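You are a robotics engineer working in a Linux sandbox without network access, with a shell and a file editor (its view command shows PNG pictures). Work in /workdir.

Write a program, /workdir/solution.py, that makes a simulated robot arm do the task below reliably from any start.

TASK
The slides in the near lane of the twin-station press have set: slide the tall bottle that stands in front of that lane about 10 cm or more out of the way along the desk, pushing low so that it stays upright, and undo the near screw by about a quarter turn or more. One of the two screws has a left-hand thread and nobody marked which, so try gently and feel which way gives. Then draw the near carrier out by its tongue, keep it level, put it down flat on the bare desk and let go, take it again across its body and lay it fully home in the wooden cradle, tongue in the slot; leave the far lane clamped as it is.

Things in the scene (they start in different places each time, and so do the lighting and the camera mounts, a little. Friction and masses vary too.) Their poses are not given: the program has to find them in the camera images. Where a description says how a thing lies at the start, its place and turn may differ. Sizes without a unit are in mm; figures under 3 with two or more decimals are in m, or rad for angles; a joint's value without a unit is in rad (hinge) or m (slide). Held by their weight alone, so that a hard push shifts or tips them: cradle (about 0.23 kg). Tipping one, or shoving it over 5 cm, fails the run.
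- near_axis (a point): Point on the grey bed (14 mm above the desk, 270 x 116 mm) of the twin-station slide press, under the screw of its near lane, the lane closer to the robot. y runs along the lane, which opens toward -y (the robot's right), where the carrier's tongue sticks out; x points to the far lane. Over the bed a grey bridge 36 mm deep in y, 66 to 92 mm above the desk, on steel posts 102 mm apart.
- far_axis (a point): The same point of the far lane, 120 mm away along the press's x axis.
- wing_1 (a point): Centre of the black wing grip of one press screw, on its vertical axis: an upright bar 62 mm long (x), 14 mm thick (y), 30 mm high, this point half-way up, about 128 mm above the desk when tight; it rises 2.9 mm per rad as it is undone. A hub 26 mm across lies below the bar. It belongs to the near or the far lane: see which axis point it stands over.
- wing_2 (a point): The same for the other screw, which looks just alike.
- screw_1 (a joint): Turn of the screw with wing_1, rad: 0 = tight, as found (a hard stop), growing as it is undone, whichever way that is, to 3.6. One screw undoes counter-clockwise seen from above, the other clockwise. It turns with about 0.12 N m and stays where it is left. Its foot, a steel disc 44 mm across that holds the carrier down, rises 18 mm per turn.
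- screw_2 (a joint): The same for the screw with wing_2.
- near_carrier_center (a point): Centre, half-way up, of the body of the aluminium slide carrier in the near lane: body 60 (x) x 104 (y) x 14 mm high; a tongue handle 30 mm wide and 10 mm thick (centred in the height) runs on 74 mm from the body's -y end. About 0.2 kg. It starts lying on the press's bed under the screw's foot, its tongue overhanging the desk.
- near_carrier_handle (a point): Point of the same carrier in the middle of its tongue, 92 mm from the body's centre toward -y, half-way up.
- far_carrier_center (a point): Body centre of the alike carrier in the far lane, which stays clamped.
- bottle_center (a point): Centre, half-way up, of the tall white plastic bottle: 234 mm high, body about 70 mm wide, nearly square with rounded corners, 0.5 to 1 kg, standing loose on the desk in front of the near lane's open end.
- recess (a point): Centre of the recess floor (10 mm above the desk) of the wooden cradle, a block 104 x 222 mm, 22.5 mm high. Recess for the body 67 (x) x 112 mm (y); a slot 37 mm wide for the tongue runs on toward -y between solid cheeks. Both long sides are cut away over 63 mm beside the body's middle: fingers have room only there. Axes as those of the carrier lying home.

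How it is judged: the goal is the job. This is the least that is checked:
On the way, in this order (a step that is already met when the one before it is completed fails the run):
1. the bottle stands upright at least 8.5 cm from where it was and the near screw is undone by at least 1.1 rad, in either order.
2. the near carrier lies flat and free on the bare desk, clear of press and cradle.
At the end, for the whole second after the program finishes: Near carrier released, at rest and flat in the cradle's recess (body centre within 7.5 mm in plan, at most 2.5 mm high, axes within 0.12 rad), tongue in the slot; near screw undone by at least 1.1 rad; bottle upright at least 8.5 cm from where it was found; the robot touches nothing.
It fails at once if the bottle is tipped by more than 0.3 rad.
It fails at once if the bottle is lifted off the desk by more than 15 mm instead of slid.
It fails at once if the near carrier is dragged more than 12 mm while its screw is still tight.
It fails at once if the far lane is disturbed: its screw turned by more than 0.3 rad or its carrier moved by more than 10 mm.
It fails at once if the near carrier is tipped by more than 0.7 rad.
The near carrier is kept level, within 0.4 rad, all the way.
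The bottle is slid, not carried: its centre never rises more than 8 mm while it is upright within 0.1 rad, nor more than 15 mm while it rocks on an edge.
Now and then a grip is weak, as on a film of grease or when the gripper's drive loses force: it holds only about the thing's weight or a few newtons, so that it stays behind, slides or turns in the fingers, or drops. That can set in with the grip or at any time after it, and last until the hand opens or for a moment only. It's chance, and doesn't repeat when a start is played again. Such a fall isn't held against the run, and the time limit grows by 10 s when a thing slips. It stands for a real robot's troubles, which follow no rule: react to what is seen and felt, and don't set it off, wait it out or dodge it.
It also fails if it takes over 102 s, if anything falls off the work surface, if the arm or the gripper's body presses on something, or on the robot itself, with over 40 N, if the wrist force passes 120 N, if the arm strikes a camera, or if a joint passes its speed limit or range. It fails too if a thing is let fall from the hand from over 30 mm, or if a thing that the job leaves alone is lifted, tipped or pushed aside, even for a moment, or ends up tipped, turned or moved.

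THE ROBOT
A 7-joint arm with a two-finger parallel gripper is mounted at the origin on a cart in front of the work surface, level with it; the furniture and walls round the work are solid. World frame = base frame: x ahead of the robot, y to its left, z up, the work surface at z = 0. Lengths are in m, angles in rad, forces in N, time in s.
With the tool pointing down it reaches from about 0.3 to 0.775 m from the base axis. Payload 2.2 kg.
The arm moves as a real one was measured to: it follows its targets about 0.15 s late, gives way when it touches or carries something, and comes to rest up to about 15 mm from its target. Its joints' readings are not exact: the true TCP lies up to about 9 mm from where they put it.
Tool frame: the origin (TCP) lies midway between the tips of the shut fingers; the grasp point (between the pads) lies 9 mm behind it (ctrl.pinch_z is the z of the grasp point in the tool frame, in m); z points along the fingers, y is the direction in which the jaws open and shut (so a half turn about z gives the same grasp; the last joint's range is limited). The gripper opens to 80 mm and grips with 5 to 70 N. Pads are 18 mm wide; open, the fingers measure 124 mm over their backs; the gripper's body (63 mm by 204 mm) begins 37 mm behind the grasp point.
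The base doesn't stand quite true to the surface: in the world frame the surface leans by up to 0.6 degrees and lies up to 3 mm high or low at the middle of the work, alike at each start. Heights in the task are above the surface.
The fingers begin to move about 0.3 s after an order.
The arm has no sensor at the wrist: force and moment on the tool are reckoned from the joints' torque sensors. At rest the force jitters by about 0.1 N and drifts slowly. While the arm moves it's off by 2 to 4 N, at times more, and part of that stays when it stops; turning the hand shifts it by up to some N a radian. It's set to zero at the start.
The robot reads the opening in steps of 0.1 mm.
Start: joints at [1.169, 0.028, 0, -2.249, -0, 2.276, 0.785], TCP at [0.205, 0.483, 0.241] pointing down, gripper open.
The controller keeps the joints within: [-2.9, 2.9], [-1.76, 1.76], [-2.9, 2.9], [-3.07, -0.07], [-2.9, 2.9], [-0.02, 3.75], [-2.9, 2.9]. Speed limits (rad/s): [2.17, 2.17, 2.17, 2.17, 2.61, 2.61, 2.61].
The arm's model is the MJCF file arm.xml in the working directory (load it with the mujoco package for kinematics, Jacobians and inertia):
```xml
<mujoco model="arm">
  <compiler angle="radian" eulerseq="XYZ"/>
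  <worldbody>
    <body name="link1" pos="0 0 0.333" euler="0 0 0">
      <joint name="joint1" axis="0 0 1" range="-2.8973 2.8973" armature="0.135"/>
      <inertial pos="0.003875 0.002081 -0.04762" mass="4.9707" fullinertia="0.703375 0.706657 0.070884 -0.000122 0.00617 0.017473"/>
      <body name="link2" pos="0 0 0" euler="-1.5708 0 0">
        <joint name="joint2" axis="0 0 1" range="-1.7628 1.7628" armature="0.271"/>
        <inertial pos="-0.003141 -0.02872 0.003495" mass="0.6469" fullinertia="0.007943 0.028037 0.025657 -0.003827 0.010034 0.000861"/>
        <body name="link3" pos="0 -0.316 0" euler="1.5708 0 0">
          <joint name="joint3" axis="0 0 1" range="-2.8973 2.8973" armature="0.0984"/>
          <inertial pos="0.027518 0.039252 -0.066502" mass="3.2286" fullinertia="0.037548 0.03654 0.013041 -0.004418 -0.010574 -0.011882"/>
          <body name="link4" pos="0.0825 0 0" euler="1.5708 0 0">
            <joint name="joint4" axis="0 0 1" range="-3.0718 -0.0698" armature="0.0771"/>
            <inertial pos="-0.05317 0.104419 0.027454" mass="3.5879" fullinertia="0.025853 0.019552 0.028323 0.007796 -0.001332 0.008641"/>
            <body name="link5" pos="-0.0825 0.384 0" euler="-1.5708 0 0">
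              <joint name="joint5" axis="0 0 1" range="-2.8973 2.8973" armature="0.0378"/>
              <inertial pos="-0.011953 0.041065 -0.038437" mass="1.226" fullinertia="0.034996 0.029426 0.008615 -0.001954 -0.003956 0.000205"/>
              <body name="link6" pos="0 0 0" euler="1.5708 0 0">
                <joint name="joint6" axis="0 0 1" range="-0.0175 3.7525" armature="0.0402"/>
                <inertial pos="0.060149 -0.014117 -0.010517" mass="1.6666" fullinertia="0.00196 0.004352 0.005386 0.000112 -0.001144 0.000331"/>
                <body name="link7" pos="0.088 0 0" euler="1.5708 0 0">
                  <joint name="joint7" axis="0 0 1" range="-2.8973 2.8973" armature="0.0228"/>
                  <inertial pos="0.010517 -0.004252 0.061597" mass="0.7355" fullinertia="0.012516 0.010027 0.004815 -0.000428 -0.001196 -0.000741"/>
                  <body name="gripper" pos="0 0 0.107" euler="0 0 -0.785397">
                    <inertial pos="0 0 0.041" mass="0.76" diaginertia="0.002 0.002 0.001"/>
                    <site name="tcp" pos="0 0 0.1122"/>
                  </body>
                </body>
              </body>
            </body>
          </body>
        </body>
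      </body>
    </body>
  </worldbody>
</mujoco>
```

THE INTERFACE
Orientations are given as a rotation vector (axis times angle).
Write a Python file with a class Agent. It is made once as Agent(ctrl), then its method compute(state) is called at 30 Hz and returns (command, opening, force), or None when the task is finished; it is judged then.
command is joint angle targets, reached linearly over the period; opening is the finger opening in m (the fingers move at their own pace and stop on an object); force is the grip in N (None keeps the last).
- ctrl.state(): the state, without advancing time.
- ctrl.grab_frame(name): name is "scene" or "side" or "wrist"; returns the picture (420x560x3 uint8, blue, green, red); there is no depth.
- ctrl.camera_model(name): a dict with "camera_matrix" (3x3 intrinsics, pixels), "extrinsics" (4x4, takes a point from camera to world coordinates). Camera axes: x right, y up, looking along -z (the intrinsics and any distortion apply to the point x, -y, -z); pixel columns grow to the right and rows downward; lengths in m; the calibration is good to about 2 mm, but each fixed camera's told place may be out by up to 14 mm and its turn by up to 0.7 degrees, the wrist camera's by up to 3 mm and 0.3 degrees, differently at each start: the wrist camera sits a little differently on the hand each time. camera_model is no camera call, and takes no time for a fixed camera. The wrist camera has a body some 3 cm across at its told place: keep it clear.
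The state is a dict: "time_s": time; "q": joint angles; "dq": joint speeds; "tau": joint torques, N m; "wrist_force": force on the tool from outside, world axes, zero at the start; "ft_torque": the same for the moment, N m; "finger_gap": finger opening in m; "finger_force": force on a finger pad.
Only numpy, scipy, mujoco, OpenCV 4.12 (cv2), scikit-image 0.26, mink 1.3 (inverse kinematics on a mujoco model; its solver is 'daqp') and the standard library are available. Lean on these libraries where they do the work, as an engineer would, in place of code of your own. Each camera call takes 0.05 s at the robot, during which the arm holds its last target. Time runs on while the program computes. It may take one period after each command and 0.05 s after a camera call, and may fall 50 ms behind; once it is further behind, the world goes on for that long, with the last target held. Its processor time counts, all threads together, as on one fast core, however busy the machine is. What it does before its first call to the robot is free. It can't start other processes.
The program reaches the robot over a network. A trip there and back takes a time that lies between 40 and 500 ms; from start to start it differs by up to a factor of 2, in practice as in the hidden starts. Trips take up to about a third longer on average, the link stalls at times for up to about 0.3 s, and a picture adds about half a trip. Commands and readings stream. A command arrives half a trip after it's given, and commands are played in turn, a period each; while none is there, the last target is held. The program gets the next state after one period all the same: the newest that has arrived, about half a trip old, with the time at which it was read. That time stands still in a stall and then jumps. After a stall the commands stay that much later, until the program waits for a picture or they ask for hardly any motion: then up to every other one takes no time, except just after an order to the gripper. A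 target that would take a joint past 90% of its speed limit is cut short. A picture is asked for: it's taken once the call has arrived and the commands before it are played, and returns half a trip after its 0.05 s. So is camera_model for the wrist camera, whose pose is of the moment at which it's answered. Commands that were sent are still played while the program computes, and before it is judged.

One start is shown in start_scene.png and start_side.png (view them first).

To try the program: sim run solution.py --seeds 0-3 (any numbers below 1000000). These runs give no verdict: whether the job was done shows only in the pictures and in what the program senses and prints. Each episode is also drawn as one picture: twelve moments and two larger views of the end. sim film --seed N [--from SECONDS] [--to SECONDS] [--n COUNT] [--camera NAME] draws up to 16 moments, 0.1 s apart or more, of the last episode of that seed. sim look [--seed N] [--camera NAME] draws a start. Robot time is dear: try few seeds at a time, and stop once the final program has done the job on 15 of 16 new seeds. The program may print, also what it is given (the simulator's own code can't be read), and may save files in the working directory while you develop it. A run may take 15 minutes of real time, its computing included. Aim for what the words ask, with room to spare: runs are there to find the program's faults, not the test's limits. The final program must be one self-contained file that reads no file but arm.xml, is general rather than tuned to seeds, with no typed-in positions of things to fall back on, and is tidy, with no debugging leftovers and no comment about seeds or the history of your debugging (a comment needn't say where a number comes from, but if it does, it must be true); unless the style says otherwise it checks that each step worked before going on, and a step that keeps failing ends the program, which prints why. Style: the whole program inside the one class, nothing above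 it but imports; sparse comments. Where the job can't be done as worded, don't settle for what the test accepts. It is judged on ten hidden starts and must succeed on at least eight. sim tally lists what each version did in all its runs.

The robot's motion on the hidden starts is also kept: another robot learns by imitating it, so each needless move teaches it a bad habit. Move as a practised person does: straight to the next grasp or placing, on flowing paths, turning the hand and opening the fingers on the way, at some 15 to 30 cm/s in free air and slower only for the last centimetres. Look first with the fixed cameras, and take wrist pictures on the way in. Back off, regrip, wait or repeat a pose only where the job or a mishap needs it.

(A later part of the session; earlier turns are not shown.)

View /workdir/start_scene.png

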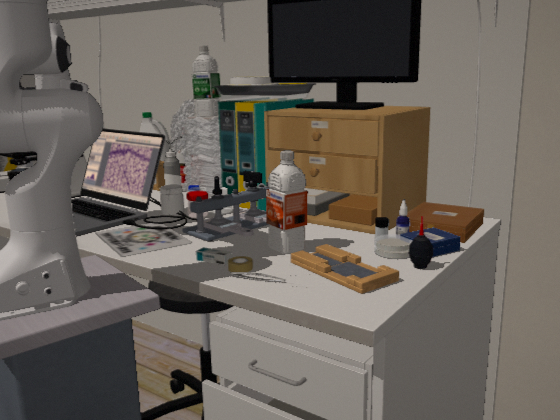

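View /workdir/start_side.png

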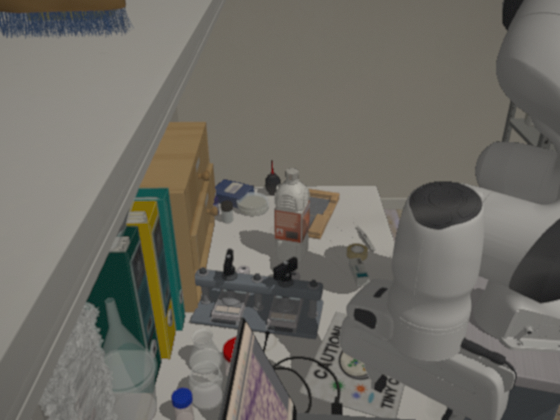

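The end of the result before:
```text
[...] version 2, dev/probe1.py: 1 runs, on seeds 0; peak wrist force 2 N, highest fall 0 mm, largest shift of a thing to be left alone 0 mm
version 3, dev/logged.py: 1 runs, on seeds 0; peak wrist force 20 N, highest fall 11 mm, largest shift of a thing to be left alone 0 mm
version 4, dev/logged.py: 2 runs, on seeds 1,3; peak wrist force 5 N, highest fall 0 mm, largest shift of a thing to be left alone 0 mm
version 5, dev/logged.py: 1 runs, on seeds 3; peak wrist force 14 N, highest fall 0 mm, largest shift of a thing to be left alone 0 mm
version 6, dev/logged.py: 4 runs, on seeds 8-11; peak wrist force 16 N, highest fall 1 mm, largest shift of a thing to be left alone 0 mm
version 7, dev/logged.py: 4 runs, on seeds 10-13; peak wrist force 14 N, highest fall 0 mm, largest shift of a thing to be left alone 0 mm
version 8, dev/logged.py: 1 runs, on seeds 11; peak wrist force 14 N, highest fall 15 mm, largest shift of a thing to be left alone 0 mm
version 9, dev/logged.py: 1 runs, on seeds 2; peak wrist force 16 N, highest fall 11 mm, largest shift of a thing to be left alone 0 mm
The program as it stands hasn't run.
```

```bash
cd /workdir && sed -n 298,480p solution.py
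```

```bash
cd /workdir && sim run solution.py --seeds 100-103
```

```text
            self.carrier = self.find_tongue(view, [left], 0.025 if held else 0.07)
            if not held:
                self.carrier = self.find_fallen(view, self.carrier)
            elif not seated:
                self.carrier[2] += 0.005
            if self.is_home(view, 0.0055 if seated else 0.0042):
                return
        raise self.Failed("the carrier would not go home in the cradle")

    def lay_in(self):
        """Carries the carrier to the recess and lowers it; True if it is felt to reach the floor."""
        def dropped():
            return not self.holds(0.06)

        lift = self.raised(max(self.cradle[2] + 0.05, self.pose[2] + 0.03))
        # Short of the recess, the camera sees the cradle's end past the carrier.
        short = self.over(self.cradle, self.BODY_GRIP + 0.05, lift[2] - self.cradle[2])
        if (yield from self.move((lift, self.NEAR), (short, self.FAST), blend=0.4, bow=self.detour(lift, short), until=dropped)):
            return False
        view = yield from self.glance()
        if dropped():
            return False
        hand = self.hand()
        carrier = self.under_hand(self.BODY_GRIP, hand[2] - 0.003)
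        seen, match = self.fit(view, "carrier", [carrier], 0.01, free_height=True, free_yaw=False, size=400)
        if match > 0.25:
            carrier = seen
        self.find_cradle(view, carrier)

        across, along, height = self.local(carrier, hand[:3])
        home = self.over(self.cradle, -along, 0.01 + max(height, 0.004))
        home[:2] += np.clip(across, -0.001, 0.001) * self.heading(self.cradle[3])
        if (yield from self.move((home + [0, 0, 0.021, 0, 0], self.NEAR), until=dropped)):
            return False
        yield from self.settle(0.002, 1.5)
        if dropped():
            return False
        yield from self.set_down(home[2])
        return not dropped() and self.hand()[2] < home[2] + 0.005

    def detour(self, start, end):
        """How far to bow the path toward the robot for the swinging tongue to miss the bottle."""
        share = np.linspace(0.25, 0.75, 11)[:, None]
        for bow in np.arange(0, 0.07, 0.005):
            path = start[:2] + share * (end - start)[:2] - 4 * share * (1 - share) * [bow, 0]
            if np.linalg.norm(path - self.bottle[:2], axis=1).min() > 0.18:
                break
        return [-bow, 0, 0]

    def find_cradle(self, view, carrier):
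        for part in self.carrier_outline:
            cv2.fillConvexPoly(view["valid"], cv2.convexHull(self.project(view, self.place(carrier, part)).astype(np.int32)), 0)
        cradle, match = self.fit(view, "cradle", [self.cradle], 0.03, free_height=True, size=400)
        if match > 0.4:
            self.cradle = cradle

    def find_fallen(self, view, tongue):
        """A fallen carrier's pose from the hole in its tongue and its slides, whose spacing tells its height."""
        hole = self.place(tongue, self.HOLE)
        starts = [np.r_[self.place(start, -self.HOLE), start[3]] for start in self.turned(hole, tongue[3] - 1, tongue[3] + 1, 0.1)]
        slides, match = self.fit(view, "glass", starts, 0.012)
        glass = self.place(slides if match > 0.3 else tongue, self.GLASS)
        yaw = np.arctan2((hole - glass)[0], (glass - hole)[1])
        scale = np.linalg.norm(self.GLASS - self.HOLE) / np.linalg.norm(glass - hole)
        height = tongue[2] + (1 - scale) * (view["origin"] - hole)[2]
        ends = self.local(self.cradle, self.place(np.r_[hole, yaw], [(0, y, 0) for y in (0, 0.08, 0.15)]))
        on_cradle = (np.abs(ends[:, :2] - [0, -0.033]) < [0.075, 0.13]).all(axis=1).any()
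        height = np.clip(height, self.cradle[2], self.cradle[2] + 0.0225 * on_cradle)
        hole = self.unproject(view, self.project(view, hole), height + self.HOLE[2])
        return np.r_[self.place(np.r_[hole, yaw], -self.HOLE), yaw]

    def is_home(self, view, tolerance):
        if np.linalg.norm((self.carrier - self.cradle)[:2]) < 0.1:
            self.find_cradle(view, self.carrier)
        marks = np.array([self.HOLE, self.GLASS])
        error = self.local(self.cradle, self.place(self.carrier, marks)) - marks - [0, 0, 0.01]
        return (np.abs(error) < [tolerance, tolerance, 0.008]).all()

    # Hand and arm

    def tool(self):
        self.measured.update(self.state["q"])
        return self.measured.get_transform_frame_to_world("tcp", "site").as_matrix()

    def hand(self):
        tool = self.tool()
        yaw = self.pose[3] + self.wrap(np.arctan2(tool[1, 0], tool[0, 0]) - self.pose[3])
        return np.r_[tool[:3, 3], yaw, self.pose[4]]

    def over(self, thing, along, height):
        """The hand across a thing's x axis, with the wrist camera on its -y side."""
        return np.r_[self.place(thing, [0, -along, height]), self.wrap(thing[3] - np.pi / 2), 0]

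    def raised(self, height):
        return np.r_[self.pose[:2], height, self.pose[3:]]

    @staticmethod
    def yaw_limit(spot):
        return np.arctan2(spot[1], spot[0]) + 3.58

    def under_hand(self, along, height):
        hand = self.hand()
        return np.r_[hand[:2] - along * self.heading(hand[3]), height, hand[3] + np.pi / 2]

    def solve(self):
        x, y, _, yaw, lean = self.pose
        turn = Rotation.from_rotvec(lean * np.array([y, -x, 0]) / np.hypot(x, y)) * Rotation.from_euler("ZX", [yaw, np.pi])
        self.reach.set_target(mink.SE3.from_rotation_and_translation(mink.SO3.from_matrix(turn.as_matrix()), self.pose[:3]))
        for _ in range(3):
            step = mink.solve_ik(self.planned, [self.reach, self.elbow], 1.0, "daqp", damping=1e-6, limits=self.limits)
            self.planned.integrate_inplace(step, 1.0)
        return self.planned.q

    def command(self, track=True):
        """Advances a smoothed reference toward self.pose, and leads it by what the soft servo needs to follow."""
        data, goal = self.data, self.solve()
        before, speed = data.qpos.copy(), data.qvel.copy()
        for _ in range(4):
            data.qvel += (14 ** 2 * (goal - data.qpos) - 2 * 14 * data.qvel) * self.PERIOD / 4
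            data.qpos += data.qvel * self.PERIOD / 4
        self.trail.append(data.qpos.copy())
        mujoco.mj_forward(self.model, data)
        jacobian, inertial = np.zeros((6, 7)), np.zeros(7)
        mujoco.mj_jacSite(self.model, data, jacobian[:3], jacobian[3:], 0)
        mujoco.mj_mulM(self.model, data, inertial, (data.qvel - speed) / self.PERIOD)
        stiffness, damping = (joint + jacobian.T @ tool @ jacobian for joint, tool in (self.STIFFNESS, self.DAMPING))

        self.sliding += (data.qpos - before) / 0.002
        if track and self.state["time_s"] > self.read_at:
            # Readings lag by an unknown time, so they are compared with the nearest recent reference.
            errors = np.linspace(self.trail[2], self.trail[-4], 40) - self.state["q"]
            error = errors[np.argmin(np.linalg.norm(errors, axis=1))]
            calm = 1 / (1 + (np.linalg.norm(jacobian[:3] @ (errors[-1] - errors[0])) / 0.03) ** 2)
            self.sliding += 3 * np.clip(error / 0.004, -1, 1) * self.PERIOD
            self.trim = np.clip(self.trim + calm * stiffness @ np.clip(error, -0.02, 0.02) * self.PERIOD, -3 * self.FRICTION, 3 * self.FRICTION)
        self.read_at = self.state["time_s"]
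        self.sliding = np.clip(self.sliding, -1, 1)
        self.borne += 0.2 * (self.load - self.borne)
        friction = self.FRICTION * (self.sliding + np.tanh(data.qvel / 0.04)) / 2
        torque = inertial + damping @ data.qvel + friction + self.borne * jacobian[2] + self.trim
        return np.clip(data.qpos + np.linalg.solve(stiffness, torque), *self.ranges), self.opening, self.grip

    def move(self, *legs, blend=0.5, bow=(0, 0, 0), spin=1.3, until=None, track=True):
        """Flows through (pose, mean speed) legs, the last one bowed; True if `until` cut it short."""
        origin = last = self.pose.copy()
        plan, end, previous = [], 0.0, 0.0
        for goal, speed in legs:
            change = goal - last
            distance = np.linalg.norm(change[:3])
            wrist = abs(change[3] - np.arctan2(goal[1], goal[0]) + np.arctan2(last[1], last[0]))
            duration = max(distance / speed, 2.6 * np.sqrt(distance), wrist / spin, np.sqrt(wrist), 0.2)
            begin = end - blend * min(previous, duration)
            plan.append((begin, duration, change))
            last, end, previous = goal, begin + duration, duration
        for time in np.arange(1, np.ceil(end / self.PERIOD) + 1) * self.PERIOD:
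            if until and until():
                return True
            self.pose = origin.copy()
            for begin, duration, change in plan:
                phase = np.clip((time - begin) / duration, 0, 1)
                share = phase ** 2 * (3 - 2 * phase)
                self.pose += share * change
            self.pose[:3] += 4 * share * (1 - share) * np.array(bow)
            yield self.command(track)
        return False

    def pause(self, seconds, track=True):
        for _ in range(round(seconds / self.PERIOD)):
            yield self.command(track)

    def settle(self, tolerance, seconds):
        steady = 0
        for _ in range(round(seconds / self.PERIOD)):
            close = np.linalg.norm((self.hand() - self.pose) * [1, 1, 0.3, 0.08, 0]) < tolerance
            steady = steady + 1 if close else 0
            if steady > 2:
                return
            yield self.command()

    def bears(self, threshold):
        """A test for the upward force having risen by this much from its lowest value."""
        lowest = self.force[2]
```

```text
seed 100: ran (38.05 s, 0.46 s of it while the program computed)
  peaks (forces smoothed over 0.04 s; joint_speed as a share of its limit): {'wrist_N': 7.32, 'joint_speed': 0.75}
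  printed:
    Done: the bottle is aside, the near screw undone and its carrier home.
seed 101: ran (39.14 s, 0.42 s of it while the program computed)
  peaks (forces smoothed over 0.04 s; joint_speed as a share of its limit): {'wrist_N': 10.3, 'joint_speed': 0.75}
  printed:
    Done: the bottle is aside, the near screw undone and its carrier home.
seed 102: ran (37.36 s, 0.44 s of it while the program computed)
  peaks (forces smoothed over 0.04 s; joint_speed as a share of its limit): {'wrist_N': 9.21, 'joint_speed': 0.75}
  printed:
    Done: the bottle is aside, the near screw undone and its carrier home.
seed 103: ran (38.37 s, 0.45 s of it while the program computed)
  peaks (forces smoothed over 0.04 s; joint_speed as a share of its limit): {'wrist_N': 7.23, 'joint_speed': 0.75}
  printed:
    Done: the bottle is aside, the near screw undone and its carrier home.
seed 100 drawn, picture: /workdir/pics/film_31_100.png
seed 101 drawn, picture: /workdir/pics/film_31_101.png
seed 102 drawn, picture: /workdir/pics/film_31_102.png
seed 103 drawn, picture: /workdir/pics/film_31_103.png
4 run
```

View /workdir/pics/film_31_100.png

```bash
cd /workdir && sim tally | tail -3; python -c "
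import cv2;print(cv2.imread('pics/film_31_100.png').shape)"
```

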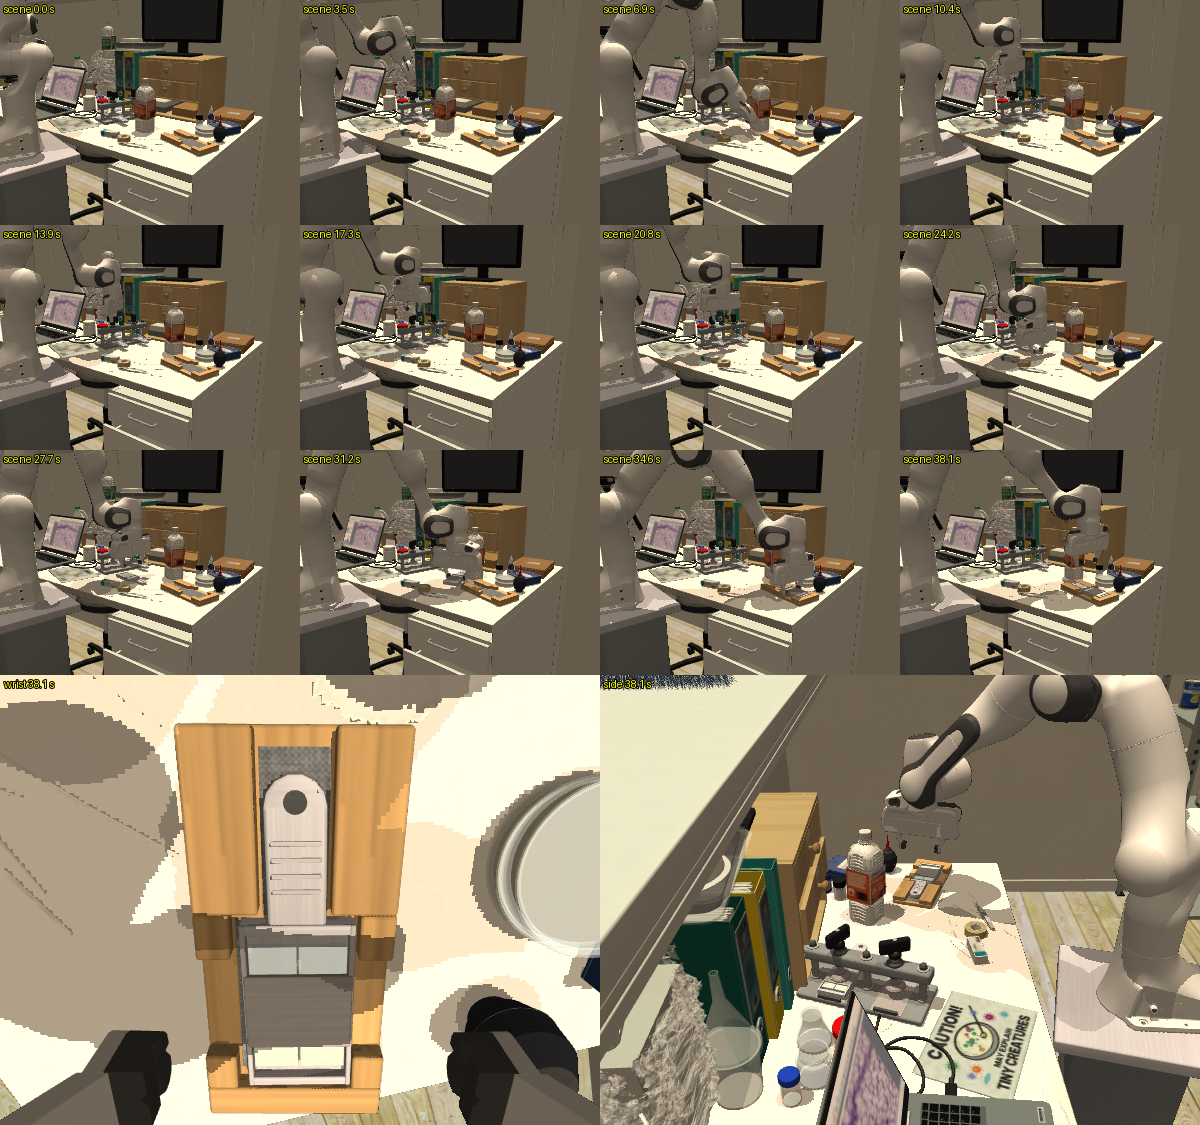

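```text
version 8, dev/logged.py: 1 runs, on seeds 11; peak wrist force 14 N, highest fall 15 mm, largest shift of a thing to be left alone 0 mm
version 9, dev/logged.py: 1 runs, on seeds 2; peak wrist force 16 N, highest fall 11 mm, largest shift of a thing to be left alone 0 mm
version 10, solution.py as it stands: 4 runs, on seeds 100-103; peak wrist force 10 N, highest fall 0 mm, largest shift of a thing to be left alone 0 mm
(1125, 1200, 3)
```

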